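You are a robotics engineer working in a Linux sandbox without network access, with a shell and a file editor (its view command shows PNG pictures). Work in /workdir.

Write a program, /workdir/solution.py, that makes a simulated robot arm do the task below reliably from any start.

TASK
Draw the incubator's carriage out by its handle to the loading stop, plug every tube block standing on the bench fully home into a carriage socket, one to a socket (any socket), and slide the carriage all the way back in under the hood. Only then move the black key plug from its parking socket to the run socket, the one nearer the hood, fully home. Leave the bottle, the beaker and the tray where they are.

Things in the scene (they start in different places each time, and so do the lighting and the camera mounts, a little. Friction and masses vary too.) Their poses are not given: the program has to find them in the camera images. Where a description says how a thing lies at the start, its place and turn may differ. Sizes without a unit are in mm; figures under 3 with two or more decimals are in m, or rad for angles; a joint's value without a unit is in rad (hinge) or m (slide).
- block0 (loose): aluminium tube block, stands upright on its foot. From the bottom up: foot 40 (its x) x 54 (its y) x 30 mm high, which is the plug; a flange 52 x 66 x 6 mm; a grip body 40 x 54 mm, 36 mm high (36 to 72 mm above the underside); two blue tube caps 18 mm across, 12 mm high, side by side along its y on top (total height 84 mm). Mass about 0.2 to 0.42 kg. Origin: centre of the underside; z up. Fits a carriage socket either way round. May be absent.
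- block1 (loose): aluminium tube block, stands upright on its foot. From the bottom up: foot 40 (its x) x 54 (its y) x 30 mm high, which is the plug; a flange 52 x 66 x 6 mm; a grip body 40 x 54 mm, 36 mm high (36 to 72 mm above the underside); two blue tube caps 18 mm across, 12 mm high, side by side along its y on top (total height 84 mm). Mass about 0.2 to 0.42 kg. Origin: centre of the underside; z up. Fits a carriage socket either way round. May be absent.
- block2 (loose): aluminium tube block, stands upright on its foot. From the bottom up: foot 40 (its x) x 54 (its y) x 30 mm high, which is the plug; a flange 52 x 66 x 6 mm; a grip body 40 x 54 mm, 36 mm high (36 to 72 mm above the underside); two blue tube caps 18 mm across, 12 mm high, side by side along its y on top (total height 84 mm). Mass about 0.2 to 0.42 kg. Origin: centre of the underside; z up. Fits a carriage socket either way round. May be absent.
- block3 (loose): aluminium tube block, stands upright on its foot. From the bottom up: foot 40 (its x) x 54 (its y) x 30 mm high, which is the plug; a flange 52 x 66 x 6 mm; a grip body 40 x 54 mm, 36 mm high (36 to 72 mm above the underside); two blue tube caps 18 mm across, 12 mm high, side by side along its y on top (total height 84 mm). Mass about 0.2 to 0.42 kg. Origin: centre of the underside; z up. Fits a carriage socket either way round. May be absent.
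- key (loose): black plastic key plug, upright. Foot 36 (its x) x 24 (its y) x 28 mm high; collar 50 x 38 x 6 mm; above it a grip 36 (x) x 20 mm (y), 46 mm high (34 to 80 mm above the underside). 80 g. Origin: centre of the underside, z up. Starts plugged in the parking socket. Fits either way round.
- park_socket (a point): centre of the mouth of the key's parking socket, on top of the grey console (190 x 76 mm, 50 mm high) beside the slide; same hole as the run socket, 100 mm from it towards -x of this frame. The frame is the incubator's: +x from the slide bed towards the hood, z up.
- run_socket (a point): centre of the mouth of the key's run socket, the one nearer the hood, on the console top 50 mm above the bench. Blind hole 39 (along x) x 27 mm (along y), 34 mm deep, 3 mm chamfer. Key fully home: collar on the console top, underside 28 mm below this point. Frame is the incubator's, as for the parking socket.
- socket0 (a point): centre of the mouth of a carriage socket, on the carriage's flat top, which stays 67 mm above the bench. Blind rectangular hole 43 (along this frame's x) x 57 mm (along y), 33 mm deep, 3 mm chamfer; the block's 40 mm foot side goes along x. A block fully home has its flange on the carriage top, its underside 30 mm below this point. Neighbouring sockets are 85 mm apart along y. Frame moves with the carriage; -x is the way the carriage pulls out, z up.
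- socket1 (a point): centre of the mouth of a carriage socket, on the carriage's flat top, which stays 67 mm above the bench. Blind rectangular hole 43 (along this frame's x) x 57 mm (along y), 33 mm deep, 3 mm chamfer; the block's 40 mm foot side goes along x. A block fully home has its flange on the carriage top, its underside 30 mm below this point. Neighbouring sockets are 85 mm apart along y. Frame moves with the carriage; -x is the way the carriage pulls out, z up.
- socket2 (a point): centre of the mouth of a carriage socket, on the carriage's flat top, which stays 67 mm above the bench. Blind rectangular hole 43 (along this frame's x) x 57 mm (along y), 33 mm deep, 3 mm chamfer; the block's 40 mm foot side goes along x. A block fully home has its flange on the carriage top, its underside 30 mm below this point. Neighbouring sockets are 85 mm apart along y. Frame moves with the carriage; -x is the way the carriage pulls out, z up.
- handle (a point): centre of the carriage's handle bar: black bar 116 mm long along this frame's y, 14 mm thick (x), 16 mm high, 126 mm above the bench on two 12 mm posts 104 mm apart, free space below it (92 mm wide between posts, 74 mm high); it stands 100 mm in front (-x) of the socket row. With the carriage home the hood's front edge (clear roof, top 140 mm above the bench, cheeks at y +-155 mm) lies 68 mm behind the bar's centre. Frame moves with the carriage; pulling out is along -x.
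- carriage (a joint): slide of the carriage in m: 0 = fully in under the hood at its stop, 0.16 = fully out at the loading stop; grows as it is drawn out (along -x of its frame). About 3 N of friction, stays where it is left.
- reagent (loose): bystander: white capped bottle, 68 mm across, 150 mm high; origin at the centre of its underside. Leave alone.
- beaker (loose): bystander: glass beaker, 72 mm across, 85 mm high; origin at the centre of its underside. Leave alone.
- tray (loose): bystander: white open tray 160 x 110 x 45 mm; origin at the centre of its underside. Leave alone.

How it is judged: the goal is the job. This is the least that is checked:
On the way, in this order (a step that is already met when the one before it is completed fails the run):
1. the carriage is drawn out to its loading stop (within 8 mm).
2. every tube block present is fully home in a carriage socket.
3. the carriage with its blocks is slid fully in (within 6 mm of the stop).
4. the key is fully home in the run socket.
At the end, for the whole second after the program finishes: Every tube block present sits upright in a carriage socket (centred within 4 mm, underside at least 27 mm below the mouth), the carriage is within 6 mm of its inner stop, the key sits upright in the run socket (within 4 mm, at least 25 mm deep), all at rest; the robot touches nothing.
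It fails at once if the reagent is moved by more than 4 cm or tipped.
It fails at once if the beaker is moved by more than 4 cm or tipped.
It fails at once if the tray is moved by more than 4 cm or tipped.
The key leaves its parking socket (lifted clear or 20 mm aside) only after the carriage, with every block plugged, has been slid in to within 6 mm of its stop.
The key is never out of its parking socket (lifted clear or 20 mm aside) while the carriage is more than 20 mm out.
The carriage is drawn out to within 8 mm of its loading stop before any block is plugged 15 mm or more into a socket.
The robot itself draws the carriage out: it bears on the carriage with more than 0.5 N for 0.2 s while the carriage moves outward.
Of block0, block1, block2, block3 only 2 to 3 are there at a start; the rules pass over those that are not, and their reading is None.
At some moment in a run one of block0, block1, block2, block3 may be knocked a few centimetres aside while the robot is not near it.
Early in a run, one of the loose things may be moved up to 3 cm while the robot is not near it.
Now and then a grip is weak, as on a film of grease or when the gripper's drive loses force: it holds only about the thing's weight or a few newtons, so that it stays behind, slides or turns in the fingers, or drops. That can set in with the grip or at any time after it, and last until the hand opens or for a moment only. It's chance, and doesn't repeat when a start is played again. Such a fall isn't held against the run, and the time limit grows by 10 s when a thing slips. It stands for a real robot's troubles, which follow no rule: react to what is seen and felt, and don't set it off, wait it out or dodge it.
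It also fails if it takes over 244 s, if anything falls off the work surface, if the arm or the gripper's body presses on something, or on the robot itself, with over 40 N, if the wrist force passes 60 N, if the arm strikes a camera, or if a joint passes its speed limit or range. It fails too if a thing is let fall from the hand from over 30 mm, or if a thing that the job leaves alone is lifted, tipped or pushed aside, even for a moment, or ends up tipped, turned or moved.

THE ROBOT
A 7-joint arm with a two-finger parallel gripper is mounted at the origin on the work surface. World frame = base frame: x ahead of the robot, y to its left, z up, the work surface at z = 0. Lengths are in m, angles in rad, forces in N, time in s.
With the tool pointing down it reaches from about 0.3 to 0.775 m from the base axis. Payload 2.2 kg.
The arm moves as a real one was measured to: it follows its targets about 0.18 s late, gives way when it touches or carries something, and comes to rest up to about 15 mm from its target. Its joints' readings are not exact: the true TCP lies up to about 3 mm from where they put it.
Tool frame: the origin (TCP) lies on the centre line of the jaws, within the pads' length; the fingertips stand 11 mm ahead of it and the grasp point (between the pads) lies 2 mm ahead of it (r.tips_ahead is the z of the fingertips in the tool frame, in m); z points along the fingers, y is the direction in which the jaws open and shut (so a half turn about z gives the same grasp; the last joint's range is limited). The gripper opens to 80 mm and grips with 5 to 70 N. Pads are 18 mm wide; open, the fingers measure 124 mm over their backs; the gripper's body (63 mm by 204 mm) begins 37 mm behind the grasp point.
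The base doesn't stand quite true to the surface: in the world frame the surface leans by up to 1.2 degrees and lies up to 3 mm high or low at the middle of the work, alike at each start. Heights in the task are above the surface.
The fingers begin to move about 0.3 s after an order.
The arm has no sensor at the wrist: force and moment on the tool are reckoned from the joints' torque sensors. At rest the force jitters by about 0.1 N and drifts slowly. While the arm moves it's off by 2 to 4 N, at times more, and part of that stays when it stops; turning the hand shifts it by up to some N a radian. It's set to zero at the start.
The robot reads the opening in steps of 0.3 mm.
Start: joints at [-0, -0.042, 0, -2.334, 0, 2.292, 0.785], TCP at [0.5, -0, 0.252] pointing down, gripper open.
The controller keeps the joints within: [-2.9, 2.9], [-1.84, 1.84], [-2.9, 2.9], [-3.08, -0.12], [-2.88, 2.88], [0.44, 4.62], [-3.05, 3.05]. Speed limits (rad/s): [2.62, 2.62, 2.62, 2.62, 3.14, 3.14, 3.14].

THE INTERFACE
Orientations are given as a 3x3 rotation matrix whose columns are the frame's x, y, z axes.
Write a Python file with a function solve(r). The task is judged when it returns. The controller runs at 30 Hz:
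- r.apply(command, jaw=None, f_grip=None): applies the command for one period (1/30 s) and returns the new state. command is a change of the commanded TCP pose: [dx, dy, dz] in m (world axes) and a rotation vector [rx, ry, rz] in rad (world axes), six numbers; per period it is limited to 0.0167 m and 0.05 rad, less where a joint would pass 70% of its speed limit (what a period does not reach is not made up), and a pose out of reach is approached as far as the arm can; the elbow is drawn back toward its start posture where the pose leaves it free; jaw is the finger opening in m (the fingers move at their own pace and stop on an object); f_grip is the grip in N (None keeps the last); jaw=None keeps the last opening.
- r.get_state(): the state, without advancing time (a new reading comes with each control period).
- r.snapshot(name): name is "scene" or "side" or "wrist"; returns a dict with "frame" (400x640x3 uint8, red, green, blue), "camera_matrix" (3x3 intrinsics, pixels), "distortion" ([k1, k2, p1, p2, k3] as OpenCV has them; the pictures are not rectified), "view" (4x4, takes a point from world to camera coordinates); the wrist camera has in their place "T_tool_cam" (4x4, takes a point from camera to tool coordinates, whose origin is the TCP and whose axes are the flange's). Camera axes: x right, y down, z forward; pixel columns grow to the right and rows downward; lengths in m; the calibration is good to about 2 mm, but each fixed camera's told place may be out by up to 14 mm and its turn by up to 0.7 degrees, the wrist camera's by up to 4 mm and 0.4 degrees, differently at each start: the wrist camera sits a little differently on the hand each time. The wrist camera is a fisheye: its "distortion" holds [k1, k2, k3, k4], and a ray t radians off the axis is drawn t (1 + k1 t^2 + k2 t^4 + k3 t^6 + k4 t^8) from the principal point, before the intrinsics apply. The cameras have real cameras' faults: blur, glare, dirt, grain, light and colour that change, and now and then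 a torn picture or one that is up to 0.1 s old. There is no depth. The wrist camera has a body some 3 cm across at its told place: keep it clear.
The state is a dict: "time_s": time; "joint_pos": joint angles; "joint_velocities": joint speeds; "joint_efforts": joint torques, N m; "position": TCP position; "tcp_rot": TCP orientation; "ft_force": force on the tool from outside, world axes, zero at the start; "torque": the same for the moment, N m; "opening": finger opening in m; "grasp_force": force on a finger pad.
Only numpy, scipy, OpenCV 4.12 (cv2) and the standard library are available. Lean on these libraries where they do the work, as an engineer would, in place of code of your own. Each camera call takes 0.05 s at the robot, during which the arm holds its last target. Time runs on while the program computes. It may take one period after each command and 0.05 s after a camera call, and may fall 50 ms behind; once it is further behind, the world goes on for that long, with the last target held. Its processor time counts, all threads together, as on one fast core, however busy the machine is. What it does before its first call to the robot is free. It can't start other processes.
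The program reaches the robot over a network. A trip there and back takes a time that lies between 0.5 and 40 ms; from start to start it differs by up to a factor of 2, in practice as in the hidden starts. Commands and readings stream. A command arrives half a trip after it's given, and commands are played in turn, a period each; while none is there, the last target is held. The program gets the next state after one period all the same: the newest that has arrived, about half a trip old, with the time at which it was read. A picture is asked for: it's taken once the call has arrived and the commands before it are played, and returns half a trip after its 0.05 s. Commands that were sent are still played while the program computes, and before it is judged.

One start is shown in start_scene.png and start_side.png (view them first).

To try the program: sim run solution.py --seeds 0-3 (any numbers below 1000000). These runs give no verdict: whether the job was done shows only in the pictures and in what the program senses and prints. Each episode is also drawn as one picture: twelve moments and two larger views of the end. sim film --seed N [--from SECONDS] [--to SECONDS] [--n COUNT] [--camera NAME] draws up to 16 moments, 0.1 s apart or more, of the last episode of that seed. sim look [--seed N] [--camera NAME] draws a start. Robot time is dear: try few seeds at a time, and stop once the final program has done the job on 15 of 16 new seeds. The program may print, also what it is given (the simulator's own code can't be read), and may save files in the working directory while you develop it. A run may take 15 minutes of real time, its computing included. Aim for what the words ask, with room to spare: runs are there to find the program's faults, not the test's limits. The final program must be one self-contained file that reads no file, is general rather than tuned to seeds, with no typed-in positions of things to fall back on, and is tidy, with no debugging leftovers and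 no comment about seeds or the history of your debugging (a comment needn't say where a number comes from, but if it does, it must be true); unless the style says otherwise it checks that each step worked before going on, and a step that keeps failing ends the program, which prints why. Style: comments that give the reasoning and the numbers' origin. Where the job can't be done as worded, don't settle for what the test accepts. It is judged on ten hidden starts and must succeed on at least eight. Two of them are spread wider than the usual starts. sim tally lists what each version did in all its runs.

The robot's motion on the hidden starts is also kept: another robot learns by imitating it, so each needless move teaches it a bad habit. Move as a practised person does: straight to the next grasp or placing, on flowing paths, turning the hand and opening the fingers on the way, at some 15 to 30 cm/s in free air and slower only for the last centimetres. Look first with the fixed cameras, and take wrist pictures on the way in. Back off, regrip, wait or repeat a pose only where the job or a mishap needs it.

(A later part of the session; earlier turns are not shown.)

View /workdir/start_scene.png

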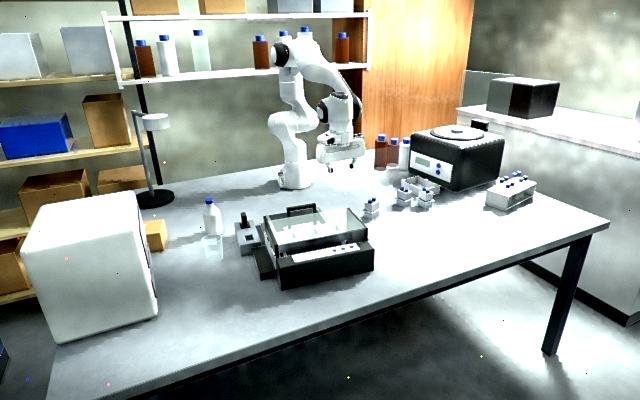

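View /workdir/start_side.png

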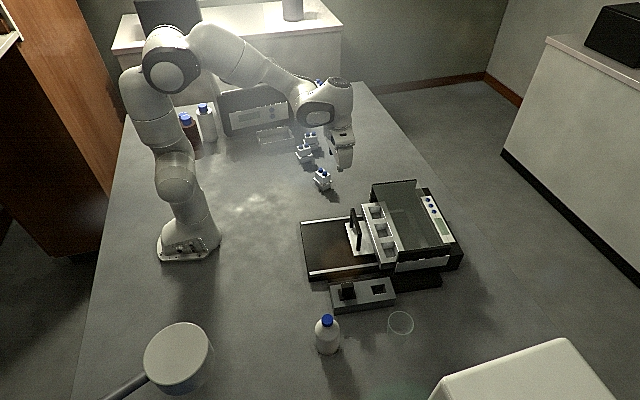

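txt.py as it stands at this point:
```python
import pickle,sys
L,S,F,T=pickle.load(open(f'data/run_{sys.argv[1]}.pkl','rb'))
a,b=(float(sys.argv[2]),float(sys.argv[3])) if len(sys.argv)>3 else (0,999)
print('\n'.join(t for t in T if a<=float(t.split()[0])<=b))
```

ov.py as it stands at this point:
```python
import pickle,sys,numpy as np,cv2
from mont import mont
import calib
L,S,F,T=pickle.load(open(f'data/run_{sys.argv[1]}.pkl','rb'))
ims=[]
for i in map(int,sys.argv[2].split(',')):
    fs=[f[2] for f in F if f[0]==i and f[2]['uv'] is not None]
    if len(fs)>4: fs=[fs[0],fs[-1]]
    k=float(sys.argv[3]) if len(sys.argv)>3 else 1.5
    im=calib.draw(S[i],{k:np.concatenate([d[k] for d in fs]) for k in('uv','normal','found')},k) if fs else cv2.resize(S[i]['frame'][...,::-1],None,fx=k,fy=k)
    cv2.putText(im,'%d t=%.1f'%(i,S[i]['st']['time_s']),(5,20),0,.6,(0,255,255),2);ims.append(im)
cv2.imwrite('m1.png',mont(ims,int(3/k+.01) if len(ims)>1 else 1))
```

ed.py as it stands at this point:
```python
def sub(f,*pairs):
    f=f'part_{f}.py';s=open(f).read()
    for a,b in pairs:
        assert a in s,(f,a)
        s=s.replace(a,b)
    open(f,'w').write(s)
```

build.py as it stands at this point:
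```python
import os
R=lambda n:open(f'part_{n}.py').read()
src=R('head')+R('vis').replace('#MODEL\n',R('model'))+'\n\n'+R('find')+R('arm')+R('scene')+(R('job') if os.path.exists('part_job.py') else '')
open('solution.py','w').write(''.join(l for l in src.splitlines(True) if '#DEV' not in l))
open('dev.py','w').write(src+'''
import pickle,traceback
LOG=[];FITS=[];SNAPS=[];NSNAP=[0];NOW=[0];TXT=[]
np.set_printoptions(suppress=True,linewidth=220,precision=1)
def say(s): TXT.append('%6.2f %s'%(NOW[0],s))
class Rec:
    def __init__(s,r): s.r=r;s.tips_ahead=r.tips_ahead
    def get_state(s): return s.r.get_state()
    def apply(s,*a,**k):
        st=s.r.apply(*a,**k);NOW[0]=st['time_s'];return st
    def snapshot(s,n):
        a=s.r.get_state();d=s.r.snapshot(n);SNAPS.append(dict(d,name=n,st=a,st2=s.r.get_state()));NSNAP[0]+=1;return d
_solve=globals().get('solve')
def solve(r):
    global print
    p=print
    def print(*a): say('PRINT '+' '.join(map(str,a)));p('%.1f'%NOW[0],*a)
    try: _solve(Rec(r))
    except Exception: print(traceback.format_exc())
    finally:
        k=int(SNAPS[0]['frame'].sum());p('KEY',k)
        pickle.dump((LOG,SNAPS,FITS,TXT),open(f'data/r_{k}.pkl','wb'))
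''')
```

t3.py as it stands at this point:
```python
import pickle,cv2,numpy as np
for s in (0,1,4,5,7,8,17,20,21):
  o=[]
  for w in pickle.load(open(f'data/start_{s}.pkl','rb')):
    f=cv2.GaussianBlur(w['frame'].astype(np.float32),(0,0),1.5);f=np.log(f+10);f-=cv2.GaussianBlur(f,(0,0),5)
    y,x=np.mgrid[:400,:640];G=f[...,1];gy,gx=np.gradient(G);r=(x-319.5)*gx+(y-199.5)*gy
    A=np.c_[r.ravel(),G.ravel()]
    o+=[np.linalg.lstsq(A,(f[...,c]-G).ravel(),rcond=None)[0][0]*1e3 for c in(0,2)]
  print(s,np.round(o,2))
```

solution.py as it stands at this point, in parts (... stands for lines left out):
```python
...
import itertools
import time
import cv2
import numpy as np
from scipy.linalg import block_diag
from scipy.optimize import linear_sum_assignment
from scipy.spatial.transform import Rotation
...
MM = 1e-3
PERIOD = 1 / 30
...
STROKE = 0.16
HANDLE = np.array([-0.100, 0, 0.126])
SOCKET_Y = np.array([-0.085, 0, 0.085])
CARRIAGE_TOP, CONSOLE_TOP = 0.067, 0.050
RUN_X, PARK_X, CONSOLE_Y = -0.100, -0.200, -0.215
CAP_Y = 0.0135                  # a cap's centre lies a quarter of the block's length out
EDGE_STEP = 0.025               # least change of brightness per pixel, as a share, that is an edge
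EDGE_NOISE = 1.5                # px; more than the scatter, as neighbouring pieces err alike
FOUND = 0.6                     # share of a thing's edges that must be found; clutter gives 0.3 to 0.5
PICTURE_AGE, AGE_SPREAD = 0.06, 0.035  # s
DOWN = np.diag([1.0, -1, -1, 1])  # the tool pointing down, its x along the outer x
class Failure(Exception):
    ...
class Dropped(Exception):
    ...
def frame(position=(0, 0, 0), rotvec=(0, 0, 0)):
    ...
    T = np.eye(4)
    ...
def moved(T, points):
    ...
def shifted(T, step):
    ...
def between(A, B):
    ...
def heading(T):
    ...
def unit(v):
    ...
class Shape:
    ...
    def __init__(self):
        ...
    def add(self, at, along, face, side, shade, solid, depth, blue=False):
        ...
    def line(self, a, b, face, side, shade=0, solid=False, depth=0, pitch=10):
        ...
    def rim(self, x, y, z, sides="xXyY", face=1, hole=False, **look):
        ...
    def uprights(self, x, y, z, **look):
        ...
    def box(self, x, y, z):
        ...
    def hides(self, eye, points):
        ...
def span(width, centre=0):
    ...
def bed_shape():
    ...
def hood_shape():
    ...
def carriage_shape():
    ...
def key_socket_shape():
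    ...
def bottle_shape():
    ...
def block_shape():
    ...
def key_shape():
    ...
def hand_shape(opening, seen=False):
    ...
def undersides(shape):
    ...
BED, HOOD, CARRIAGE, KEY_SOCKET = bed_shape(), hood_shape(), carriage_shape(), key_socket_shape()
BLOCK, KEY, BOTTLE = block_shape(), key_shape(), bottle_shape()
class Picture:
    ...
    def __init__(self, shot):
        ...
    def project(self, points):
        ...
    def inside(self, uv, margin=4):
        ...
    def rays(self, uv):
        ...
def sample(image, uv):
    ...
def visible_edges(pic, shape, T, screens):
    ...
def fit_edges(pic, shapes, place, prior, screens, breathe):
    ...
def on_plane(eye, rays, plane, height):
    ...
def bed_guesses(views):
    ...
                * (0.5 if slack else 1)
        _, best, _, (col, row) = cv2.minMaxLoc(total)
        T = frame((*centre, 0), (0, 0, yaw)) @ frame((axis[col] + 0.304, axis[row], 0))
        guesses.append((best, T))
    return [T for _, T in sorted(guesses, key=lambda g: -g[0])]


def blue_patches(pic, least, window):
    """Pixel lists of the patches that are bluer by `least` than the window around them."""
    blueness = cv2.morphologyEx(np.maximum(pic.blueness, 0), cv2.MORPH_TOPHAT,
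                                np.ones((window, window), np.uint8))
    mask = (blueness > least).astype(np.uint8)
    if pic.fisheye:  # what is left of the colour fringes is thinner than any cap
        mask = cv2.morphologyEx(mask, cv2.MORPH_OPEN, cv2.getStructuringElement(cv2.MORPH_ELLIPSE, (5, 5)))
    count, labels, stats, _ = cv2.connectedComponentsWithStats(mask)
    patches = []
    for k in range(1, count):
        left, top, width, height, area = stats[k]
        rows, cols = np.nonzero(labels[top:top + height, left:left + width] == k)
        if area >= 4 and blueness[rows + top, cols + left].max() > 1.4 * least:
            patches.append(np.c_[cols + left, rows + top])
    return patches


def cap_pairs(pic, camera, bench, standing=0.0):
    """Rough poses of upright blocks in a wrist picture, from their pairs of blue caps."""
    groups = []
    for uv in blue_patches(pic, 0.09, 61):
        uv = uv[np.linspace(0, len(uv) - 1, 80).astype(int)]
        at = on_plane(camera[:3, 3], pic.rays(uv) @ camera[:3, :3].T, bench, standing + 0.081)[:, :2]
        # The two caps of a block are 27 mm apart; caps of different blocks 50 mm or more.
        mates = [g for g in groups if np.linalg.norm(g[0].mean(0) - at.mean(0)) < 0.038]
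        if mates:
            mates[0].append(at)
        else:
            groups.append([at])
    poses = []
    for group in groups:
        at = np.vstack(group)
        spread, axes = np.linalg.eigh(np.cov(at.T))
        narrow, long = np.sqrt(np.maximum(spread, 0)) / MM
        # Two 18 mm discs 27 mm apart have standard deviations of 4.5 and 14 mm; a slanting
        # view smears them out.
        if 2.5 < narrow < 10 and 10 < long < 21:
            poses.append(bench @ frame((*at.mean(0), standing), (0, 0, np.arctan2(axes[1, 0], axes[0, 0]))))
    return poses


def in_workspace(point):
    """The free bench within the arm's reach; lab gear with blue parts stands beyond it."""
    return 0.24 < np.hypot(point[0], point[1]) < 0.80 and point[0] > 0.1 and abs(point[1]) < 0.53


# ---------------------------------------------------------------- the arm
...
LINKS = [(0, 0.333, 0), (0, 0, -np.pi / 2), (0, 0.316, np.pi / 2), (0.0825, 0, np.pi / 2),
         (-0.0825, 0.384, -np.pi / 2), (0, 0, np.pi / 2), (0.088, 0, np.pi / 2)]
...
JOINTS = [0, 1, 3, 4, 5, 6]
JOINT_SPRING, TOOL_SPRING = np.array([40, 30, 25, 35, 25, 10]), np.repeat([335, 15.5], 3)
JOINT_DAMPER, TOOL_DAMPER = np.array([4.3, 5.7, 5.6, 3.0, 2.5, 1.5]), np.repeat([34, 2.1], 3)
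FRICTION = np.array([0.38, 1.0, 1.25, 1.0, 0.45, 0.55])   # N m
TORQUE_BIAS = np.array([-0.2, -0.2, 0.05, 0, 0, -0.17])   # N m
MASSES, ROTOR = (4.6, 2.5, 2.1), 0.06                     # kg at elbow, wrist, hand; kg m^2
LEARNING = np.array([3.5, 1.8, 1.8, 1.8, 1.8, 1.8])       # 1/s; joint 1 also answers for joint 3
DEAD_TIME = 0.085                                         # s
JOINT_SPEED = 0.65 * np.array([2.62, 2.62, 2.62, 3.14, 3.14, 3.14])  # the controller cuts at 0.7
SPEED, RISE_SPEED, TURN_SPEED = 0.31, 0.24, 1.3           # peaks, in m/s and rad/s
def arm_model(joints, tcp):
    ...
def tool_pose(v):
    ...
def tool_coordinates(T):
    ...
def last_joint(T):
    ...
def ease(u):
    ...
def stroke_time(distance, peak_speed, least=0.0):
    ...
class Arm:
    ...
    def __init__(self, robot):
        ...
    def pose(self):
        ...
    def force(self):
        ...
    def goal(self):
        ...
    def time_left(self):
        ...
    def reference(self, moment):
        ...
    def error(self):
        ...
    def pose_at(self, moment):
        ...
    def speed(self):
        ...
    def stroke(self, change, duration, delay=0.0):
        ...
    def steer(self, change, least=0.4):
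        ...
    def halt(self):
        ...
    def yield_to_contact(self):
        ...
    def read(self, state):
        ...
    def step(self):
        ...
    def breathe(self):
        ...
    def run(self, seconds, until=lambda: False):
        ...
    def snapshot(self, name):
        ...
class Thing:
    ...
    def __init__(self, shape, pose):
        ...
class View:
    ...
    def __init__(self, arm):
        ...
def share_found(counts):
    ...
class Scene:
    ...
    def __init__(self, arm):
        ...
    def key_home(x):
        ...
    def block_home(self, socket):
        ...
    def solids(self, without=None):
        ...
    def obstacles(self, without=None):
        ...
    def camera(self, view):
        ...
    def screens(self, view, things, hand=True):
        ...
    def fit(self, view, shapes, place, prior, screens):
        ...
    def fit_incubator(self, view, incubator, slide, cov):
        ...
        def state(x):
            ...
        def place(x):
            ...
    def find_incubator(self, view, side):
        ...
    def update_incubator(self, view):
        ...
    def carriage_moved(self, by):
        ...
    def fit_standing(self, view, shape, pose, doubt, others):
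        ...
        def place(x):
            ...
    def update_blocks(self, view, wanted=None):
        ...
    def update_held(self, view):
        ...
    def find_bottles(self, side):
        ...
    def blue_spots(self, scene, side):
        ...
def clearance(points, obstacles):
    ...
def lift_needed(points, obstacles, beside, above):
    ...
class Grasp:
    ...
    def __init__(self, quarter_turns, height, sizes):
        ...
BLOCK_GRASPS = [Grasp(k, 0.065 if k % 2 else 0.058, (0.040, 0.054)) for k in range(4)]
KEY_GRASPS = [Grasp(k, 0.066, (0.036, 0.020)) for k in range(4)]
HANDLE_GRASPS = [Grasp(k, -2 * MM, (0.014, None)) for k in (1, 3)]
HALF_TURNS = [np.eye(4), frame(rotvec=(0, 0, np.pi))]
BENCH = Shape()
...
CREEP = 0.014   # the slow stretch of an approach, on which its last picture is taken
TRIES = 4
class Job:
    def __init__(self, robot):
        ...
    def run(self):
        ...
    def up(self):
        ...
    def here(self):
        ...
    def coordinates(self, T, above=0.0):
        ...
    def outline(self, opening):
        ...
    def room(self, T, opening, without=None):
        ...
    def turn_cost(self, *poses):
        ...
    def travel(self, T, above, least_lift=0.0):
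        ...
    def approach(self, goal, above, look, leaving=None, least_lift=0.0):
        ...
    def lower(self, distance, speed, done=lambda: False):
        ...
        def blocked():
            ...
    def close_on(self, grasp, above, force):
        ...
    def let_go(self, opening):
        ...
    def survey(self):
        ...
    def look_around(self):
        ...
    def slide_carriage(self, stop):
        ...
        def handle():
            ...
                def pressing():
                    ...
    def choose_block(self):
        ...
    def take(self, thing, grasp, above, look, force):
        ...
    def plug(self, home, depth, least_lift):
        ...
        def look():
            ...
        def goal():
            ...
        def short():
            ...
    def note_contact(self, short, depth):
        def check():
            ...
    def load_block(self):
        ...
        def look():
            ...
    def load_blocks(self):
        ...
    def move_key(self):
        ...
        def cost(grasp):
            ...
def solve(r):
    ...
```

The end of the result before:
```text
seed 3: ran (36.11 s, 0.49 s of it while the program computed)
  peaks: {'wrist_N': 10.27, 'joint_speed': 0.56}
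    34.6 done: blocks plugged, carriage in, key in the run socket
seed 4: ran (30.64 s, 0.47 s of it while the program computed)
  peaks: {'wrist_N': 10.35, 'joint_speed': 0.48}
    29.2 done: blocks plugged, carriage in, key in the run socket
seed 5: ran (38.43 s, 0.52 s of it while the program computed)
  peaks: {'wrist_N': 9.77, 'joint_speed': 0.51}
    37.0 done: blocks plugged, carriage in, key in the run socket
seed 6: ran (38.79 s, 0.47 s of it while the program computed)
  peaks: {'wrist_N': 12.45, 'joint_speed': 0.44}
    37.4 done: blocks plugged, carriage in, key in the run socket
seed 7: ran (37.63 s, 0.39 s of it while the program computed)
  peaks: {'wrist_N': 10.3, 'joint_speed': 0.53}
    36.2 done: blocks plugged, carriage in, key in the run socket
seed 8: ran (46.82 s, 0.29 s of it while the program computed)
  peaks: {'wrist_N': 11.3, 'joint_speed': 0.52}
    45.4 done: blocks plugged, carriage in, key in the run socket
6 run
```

```bash
cd /workdir; for s in 3 4 5 6 7 8; do echo == $s; python3 txt.py $s | grep -E "choose|seen short|slid|seen False|key grasp" | cut -c1-120; done; python3 txt.py 4 | grep stand; python3 ov.py 4 1,2,3,5,6,7,8,10,11 1
```

View /workdir/m1.png

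```text
== 3
  5.22 slid 116.6 of 115.7 force [ 21.8   0.9 -18.7] open 14.0
  5.68 choose cost 2.88 blk [-274.  234.   -1.] of 2 grasp 0 socket 0 room 61
 12.73 seen short -0.1 off [  1.4   0.2  -0.1   3.4 -10.4  -4.2]
 13.20 choose cost 2.73 blk [-112.  316.    1.] of 1 grasp 2 socket 2 room 66
 20.78 seen short -0.2 off [  0.7   1.4  -0.2  11.  -14.3  -4.2]
 26.86 slid -159.6 of 158.5 force [-6.6 -5.2 -7. ] open 14.0
 27.33 key grasp 3 [np.float64(1.6), np.float64(3.1), inf, np.float64(0.0)]
 33.27 seen short 1.3 off [ -0.8  -2.    1.3 -10.1   2.5   2.3]
== 4
  4.98 slid 109.6 of 108.2 force [ 20.8  -1.8 -26.1] open 13.7
  5.45 choose cost 3.19 blk [-201.  320.   -0.] of 1 grasp 2 socket 0 room 99
 13.85 seen short 0.8 off [ 1.8  1.1  0.8  9.2 -8.1  9.3]
 19.98 slid -160.6 of 159.2 force [-11.5  -0.1   1.8] open 13.7
 20.45 key grasp 0 [np.float64(10.2), np.float64(18.2), np.float64(inf), np.float64(21.4)]
 27.85 seen short 0.5 off [ 1.5 -0.5  0.5  0.8 -7.1 -2. ]
== 5
  6.34 slid 159.7 of 157.9 force [ 6.8  1.7 -3.2] open 13.7
  6.81 choose cost 2.96 blk [-142.  275.    0.] of 2 grasp 2 socket 0 room 44
 14.50 seen short -0.0 off [-0.7  1.4 -0.   8.5 -0.9 -7.1]
 14.97 choose cost 2.08 blk [-281.  346.    1.] of 1 grasp 2 socket 2 room 124
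 23.16 seen short -0.5 off [ 0.5  0.  -0.5  1.1 -5.1 -4.8]
 29.29 slid -160.3 of 159.6 force [-8.1 -0.4 -2. ] open 14.0
 29.75 key grasp 1 [np.float64(1.6), np.float64(0.0), np.float64(1.6), np.float64(3.1)]
 35.64 seen short 1.5 off [-0.  -3.1  1.5 -5.7 -2.9 -1.6]
== 6
  5.51 slid 120.8 of 119.4 force [ 9.2  1.8 -7.5] open 14.0
  5.97 choose cost 3.20 blk [-264.  310.    2.] of 2 grasp 2 socket 0 room 26
 13.55 seen short -0.9 off [ 0.4  1.5 -0.9  0.6 14.5  1.3]
 14.02 choose cost 3.56 blk [-186.  440.    0.] of 1 grasp 0 socket 2 room 209
 23.46 seen short -0.7 off [ 0.8 -0.6 -0.7  3.6  1.4 -3.3]
 29.60 slid -159.0 of 158.5 force [-4.8 -0.6 -5.7] open 14.0
 30.07 key grasp 1 [np.float64(1.6), np.float64(0.0), inf, np.float64(3.1)]
 35.98 seen short 0.3 off [ 0.1 -0.2  0.3 -1.8 -1.8 -1.2]
== 7
  5.30 slid 113.0 of 112.6 force [11.5 -0.7 -2.1] open 14.0
  5.77 choose cost 2.66 blk [-129.  214.   -1.] of 2 grasp 2 socket 0 room 14
 12.77 seen short 0.6 off [ 1.3  1.4  0.6 13.6 -8.5 -9.3]
 13.23 choose cost 5.13 blk [-149.  395.   -0.] of 1 grasp 2 socket 2 room 213
 22.33 seen short -1.0 off [ 0.2 -0.4 -1.  -5.7 -2.8 -3.8]
 28.43 slid -159.4 of 158.4 force [-7.4  1.1 -3.6] open 14.0
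 28.90 key grasp 1 [np.float64(1.6), np.float64(0.0), np.float64(1.6), np.float64(3.1)]
 34.83 seen short -0.0 off [ 0.  -0.5 -0.  -4.6 -1.4 -5.2]
== 8
  5.54 slid 155.5 of 155.1 force [ 7.9 -0.8 -1. ] open 14.0
  6.01 choose cost 3.01 blk [-202.  186.   -1.] of 2 grasp 0 socket 0 room 9
 12.62 seen short -0.4 off [  1.6  -1.1  -0.4   3.9 -15.6  -4.1]
 13.08 choose cost 4.36 blk [-116.  273.    1.] of 1 grasp 2 socket 2 room 66
 16.06 choose cost 3.23 blk [-106.  345.    1.] of 1 grasp 2 socket 2 room 137
 22.26 seen short -0.4 off [ 1.   0.9 -0.4  8.3 -5.8 -5.3]
 22.73 choose cost 3.92 blk [-182.  434.   -1.] of 1 grasp 2 socket 1 room 199
 31.57 seen short -0.0 off [ 1.8  1.  -0.  -1.1 -9.9  1.6]
 37.58 slid -158.8 of 157.8 force [-4.2 -1.8 -6.4] open 14.0
 38.04 key grasp 1 [np.float64(1.6), np.float64(0.0), inf, np.float64(3.1)]
 43.98 seen short 0.1 off [ 0.1 -1.   0.1 -6.4 -1.1 -4.1]
  0.00   stand[1] at [-200.  315.    0.] [134 103] 0.77 dx [ -2.7  -3.7  -0.2   0.3   0.1 -46.6  -0.1] v 0
  7.88   stand[6] at [-208.  335.    0.] [129 114] 0.88 dx [  0.9   0.6   0.7   0.8   0.6 -19.7   2.7] v 25
  8.42   stand[7] at [-208.  334.    0.] [132 111] 0.84 dx [ -0.8  -3.9   1.    1.    0.5 -56.5   4.9] v 9
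```

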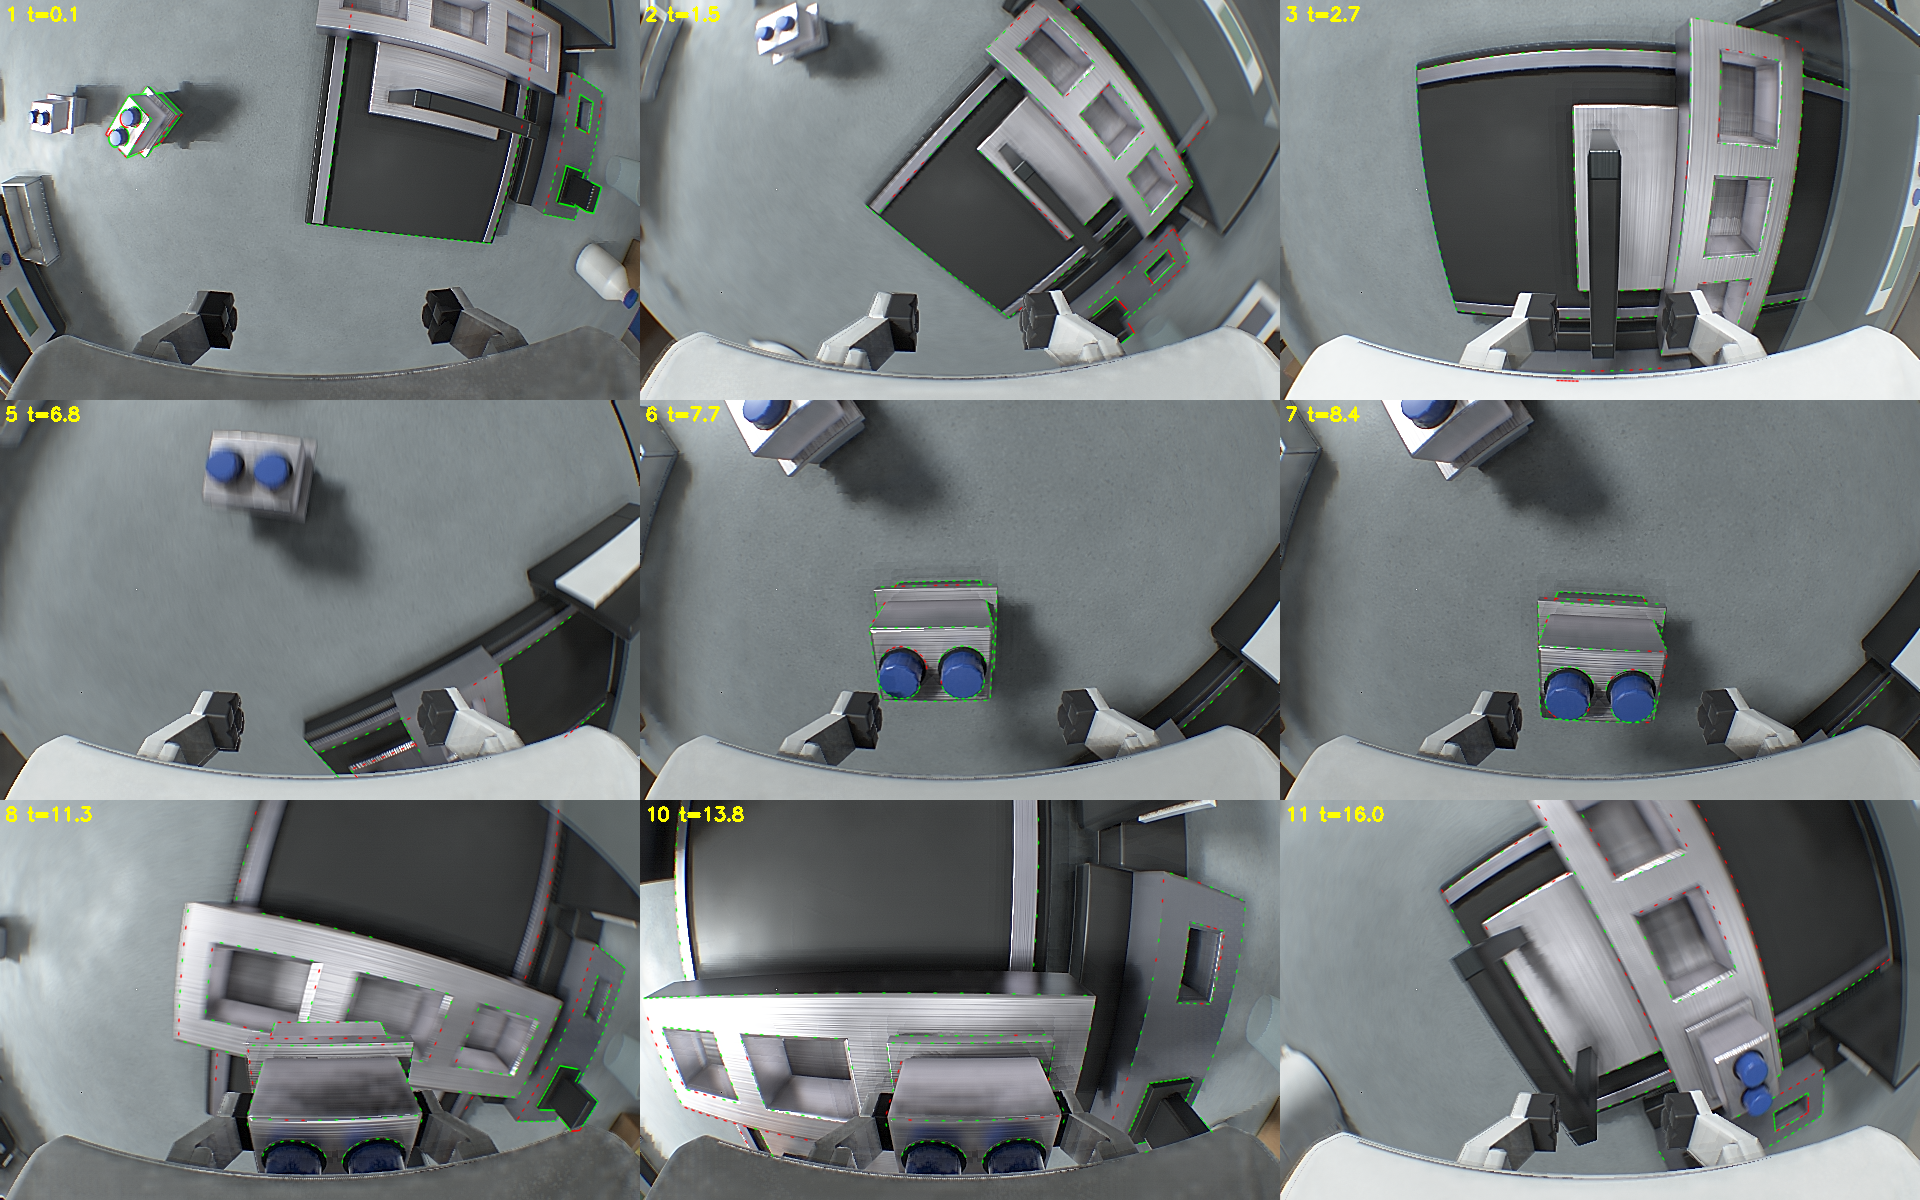

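```bash
cd /workdir; python3 - <<'E'
from ed import sub
sub('find',('''def in_workspace(point):''','''def search_edges(pic, shape, plane, centre, lyings, radius, screens):
    """The likeliest poses of a thing near a point, by its edges alone.

    `plane` is the supporting frame in camera coordinates, `centre` the point in it, and
    `lyings` are the ways the thing may rest about its own middle.  Every turn and every shift
    on a 2 mm grid is scored by the contrast across the edges that it would show.
    """
    level = cv2.blur(pic.grey, (9, 9)) + 25
    slopes = cv2.merge([cv2.Sobel(pic.grey, -1, i, 1 - i, scale=1 / 8) / level for i in (1, 0)])
    axis = np.arange(-radius, radius + MM, 2 * MM)
    shifts = np.array([(x, y) for x in axis for y in axis if np.hypot(x, y) <= radius])
    results = []
    for lying in lyings:
        T = frame(centre) @ lying
        e = visible_edges(pic, shape, plane @ T, [(shape, plane @ T), *screens])[0]
        e = e[e[:, 15] == 0]
        if len(e) < 30:
            continue
        e = e[::len(e) // 40 + 1]
        uv, lens = pic.project(moved(plane @ T, e[:, :3]))
        normal = unit(np.einsum("nij,nj->ni", lens, e[:, 3:6] @ (plane @ T)[:3, :3].T))[:, ::-1] * (1, -1)
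        slope = sample(slopes, uv[:, None] + (lens @ plane[:3, :2] @ shifts.T).transpose(0, 2, 1))
        across = np.abs(slope[..., 0] * normal[:, :1] + slope[..., 1] * normal[:, 1:])
        along = np.abs(slope[..., 1] * normal[:, :1] - slope[..., 0] * normal[:, 1:])
        score = np.tanh(np.maximum(across - along, 0) / (2 * EDGE_STEP)).mean(0)
        results.append((score.max(), frame((*shifts[score.argmax()], 0)) @ T))
    return [T for _, T in sorted(results, key=lambda r: -r[0])]


def in_workspace(point):'''),
("def blue_patches(pic, least, window):","def blue_patches(pic, least, window, thinnest=1):"),
('''    if pic.fisheye:  # what is left of the colour fringes is thinner than any cap
        mask = cv2.morphologyEx(mask, cv2.MORPH_OPEN, cv2.getStructuringElement(cv2.MORPH_ELLIPSE, (5, 5)))
''','''    mask = cv2.morphologyEx(mask, cv2.MORPH_OPEN, cv2.getStructuringElement(cv2.MORPH_ELLIPSE, (thinnest,) * 2))
'''),("blue_patches(pic, 0.09, 61):","blue_patches(pic, 0.09, 61, thinnest=5):  # thinner ones are colour fringes"))
E
cat > t5.py <<'E'
import pickle,sys,time,dev
from dev import *
class Fake:
    def __init__(s,sn): s.sn={a['name']:a for a in sn}
    def get_state(s): return s.sn['wrist']['st']
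    def snapshot(s,n): return s.sn[n]
UP=[frame(rotvec=(0,0,a)) for a in np.arange(0,np.pi,np.pi/18)]
for s in range(24):
    sn=pickle.load(open(f'data/start_{s}.pkl','rb'));arm=Arm(Fake(sn));sc=Scene(arm)
    a,b=arm.snapshot('scene'),arm.snapshot('side');v=View(arm);sc.find_incubator(v,b);sc.update_blocks(v);sc.find_bottles(b)
    cam=sc.camera(v);plane=np.linalg.inv(cam)@sc.incubator;known=list(sc.loose);out=[]
    fixed=[o for o in sc.obstacles() if o[0] is not BLOCK]
    # test the colour-free search on known blocks, started 15 mm off
    errs=[]
    for k in known:
        t0=time.process_time();G=search_edges(v.pic,BLOCK,plane,k.pose[:3,3]*(1,1,0)+(.01,-.011,0),UP,.026,sc.screens(v,sc.solids(k)));dt=time.process_time()-t0
        errs.append([int(np.linalg.norm(g[:2,3]-k.pose[:2,3])*1e3) for g in G[:2]])
    for uv in blue_patches(v.pic,.08,31,3):
        at=on_plane(cam[:3,3],v.pic.rays(uv.mean(0))@cam[:3,:3].T,sc.incubator,.079)[0]*(1,1,0)
        if len(uv)>=10 and in_workspace(moved(sc.incubator,at)) and clearance(at[None]+(0,0,.02),fixed)>.02 and clearance(at[None]+(0,0,.05),sc.obstacles())>.012:
            G=search_edges(v.pic,BLOCK,plane,at,UP,.026,sc.screens(v,sc.solids()))
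            r=max([sc.fit_standing(v,BLOCK,g,[.002,.002,.002,.004,.004,.07],sc.solids()) for g in G[:2]],key=lambda f:f[0],default=(0,0))
            out.append((np.int32(at[:2]*1e3).tolist(),len(uv),round(float(r[0]),2)))
            if r[0]>.68 and clearance(r[1][None,:3,3]+(0,0,.03),sc.obstacles())>.02: sc.loose.append(Thing(BLOCK,r[1]));out.append('NEW')
    o2=[]
    for p in (a,b):
        o=[];bl=cv2.morphologyEx(np.maximum(p.blueness,0),cv2.MORPH_TOPHAT,np.ones((11,11),np.uint8))
        for uv in blue_patches(p,.13,11):
            at=on_plane(p.told[:3,3],p.rays(uv.mean(0))@p.told[:3,:3].T,sc.incubator,.079)[0]*(1,1,0)
            if in_workspace(moved(sc.incubator,at)) and clearance(at[None]+(0,0,.02),fixed)>.02:
                d=min(np.linalg.norm(at[:2]-k.pose[:2,3]) for k in sc.loose)
                o.append('%d:%.2f'%(d*1e3,bl[uv[:,1],uv[:,0]].max())+('@%d,%d/%d'%(*(at[:2]*1e3),len(uv)) if d>.07 else ''))
        o2.append(' '.join(o))
    print(s,len(sc.loose),errs,'%.2f'%dt,out,'\n      SC',o2[0],'| SD',o2[1][:150])
E
export OPENBLAS_NUM_THREADS=1; python3 build.py; python3 t5.py
```

```text
0 3 [[1, 0], [0, 35], [1, 2]] 0.15 [] 
      SC 70:0.23@-454,499/12 80:0.23@-449,524/13 782:0.51@-552,-313/71 71:0.28@-270,520/30 56:0.26 55:0.34 | SD 23:0.30 12:0.28 17:0.32
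1 3 [[0, 1], [2, 3], [0, 3]] 0.11 [] 
      SC 15:0.43 10:0.43 724:0.44@-572,-396/77 13:0.43 | SD 11:0.54 10:0.55 698:0.56@-438,-410/148
2 2 [[1, 4], [0, 1]] 0.12 [] 
      SC 52:0.32 765:0.46@-445,-467/51 39:0.28 | SD 49:0.21 20:0.32
3 2 [[0, 0], [1, 0]] 0.12 [] 
      SC 31:0.40 23:0.35 719:0.47@-464,-460/48 | SD 318:0.22@-369,538/7 78:0.22@-154,249/13 16:0.21 78:0.23@-263,156/9 80:0.23@-307,160/8 386:0.26@-232,-150/195
4 2 [[1, 1]] 0.11 [([-181, 489], 46, 0.83), 'NEW'] 
      SC 55:0.34 798:0.51@-526,-409/54 47:0.35 | SD 161:0.23@-313,581/20 202:0.21@-372,558/9 23:0.34 69:0.25 75:0.21@-192,244/10 78:0.19@-214,242/6
5 2 [[0, 4], [3, 0]] 0.12 [] 
      SC 35:0.42 847:0.55@-481,-501/75 20:0.49 | SD 39:0.42 763:0.53@-317,-467/130
6 2 [[0, 2], [3, 2]] 0.11 [] 
      SC 724:0.46@-409,-399/55 | SD 30:0.50 26:0.49
7 2 [[0, 1], [0, 2]] 0.14 [] 
      SC 46:0.24 709:0.46@-440,-422/54 | SD 
8 3 [[2, 1], [1, 2]] 0.11 [([-175, 421], 99, 0.87), 'NEW'] 
      SC 46:0.19 56:0.22 68:0.23 56:0.30 662:0.53@-436,-433/61 | SD 10:0.22 22:0.37 18:0.40 20:0.31 13:0.45
9 3 [[1, 2], [5, 5], [0, 4]] 0.16 [] 
      SC 31:0.32 17:0.41 690:0.50@-545,-319/54 18:0.39 | SD 36:0.20
10 3 [[1, 2], [0, 0], [3, 2]] 0.13 [] 
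      SC 23:0.29 626:0.53@-478,-345/61 9:0.21 34:0.25 16:0.34 | SD 57:0.22 30:0.22 34:0.39
11 2 [[1, 2], [0, 2]] 0.11 [([-447, 291], 11, 0.0)] 
      SC 29:0.41 23:0.40 813:0.57@-454,-322/60 | SD 30:0.26
12 3 [[0, 1], [0, 2], [2, 1]] 0.10 [] 
      SC 52:0.25 553:0.41@-471,-272/51 41:0.20 44:0.27 | SD 32:0.50 22:0.46
13 3 [[0, 2], [0, 0], [0, 1]] 0.13 [] 
      SC 9:0.34 12:0.40 637:0.57@-480,-344/57 11:0.40 | SD 24:0.48 21:0.38 25:0.29
14 2 [[1, 2], [0, 0]] 0.11 [([-444, 281], 11, 0.17)] 
      SC 22:0.36 745:0.50@-512,-301/71 24:0.43 | SD 14:0.23 25:0.20
15 2 [[1, 1], [0, 1]] 0.17 [] 
      SC 49:0.47 748:0.56@-426,-364/91 | SD 8:0.28 6:0.27
16 3 [[1, 2], [5, 7], [1, 5]] 0.13 [] 
      SC 22:0.34 22:0.38 850:0.40@-495,-329/63 18:0.43 | SD 10:0.48 8:0.53
17 2 [[0, 1], [0, 1]] 0.12 [] 
      SC 703:0.53@-466,-377/68 | SD 19:0.42 14:0.42
18 2 [[0, 0], [0, 0]] 0.12 [] 
      SC 33:0.42 22:0.44 746:0.58@-438,-376/69 | SD 41:0.25 36:0.39
19 2 [[1, 0], [0, 1]] 0.08 [] 
      SC 34:0.34 676:0.53@-456,-337/57 25:0.38 | SD 26:0.26 15:0.32 20:0.33
20 2 [[1, 2], [2, 3]] 0.10 [] 
      SC 13:0.38 706:0.48@-502,-348/60 20:0.25 | SD 5:0.23
21 3 [[2, 2], [1, 1], [0, 1]] 0.12 [] 
      SC 54:0.22 16:0.21 22:0.25 | SD 90:0.20@-286,673/5 92:0.19@-268,661/6 11:0.26 13:0.27 0:0.23 595:0.20@-23,-215/19
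22 2 [[1, 1], [0, 2]] 0.15 [] 
      SC 25:0.29 778:0.54@-538,-326/63 | SD 47:0.22 28:0.52
23 3 [[2, 0], [3, 3], [1, 1]] 0.13 [] 
      SC 613:0.49@-452,-311/72 12:0.22 23:0.27 23:0.21 | SD 21:0.46 34:0.27 8:0.43 33:0.35
```

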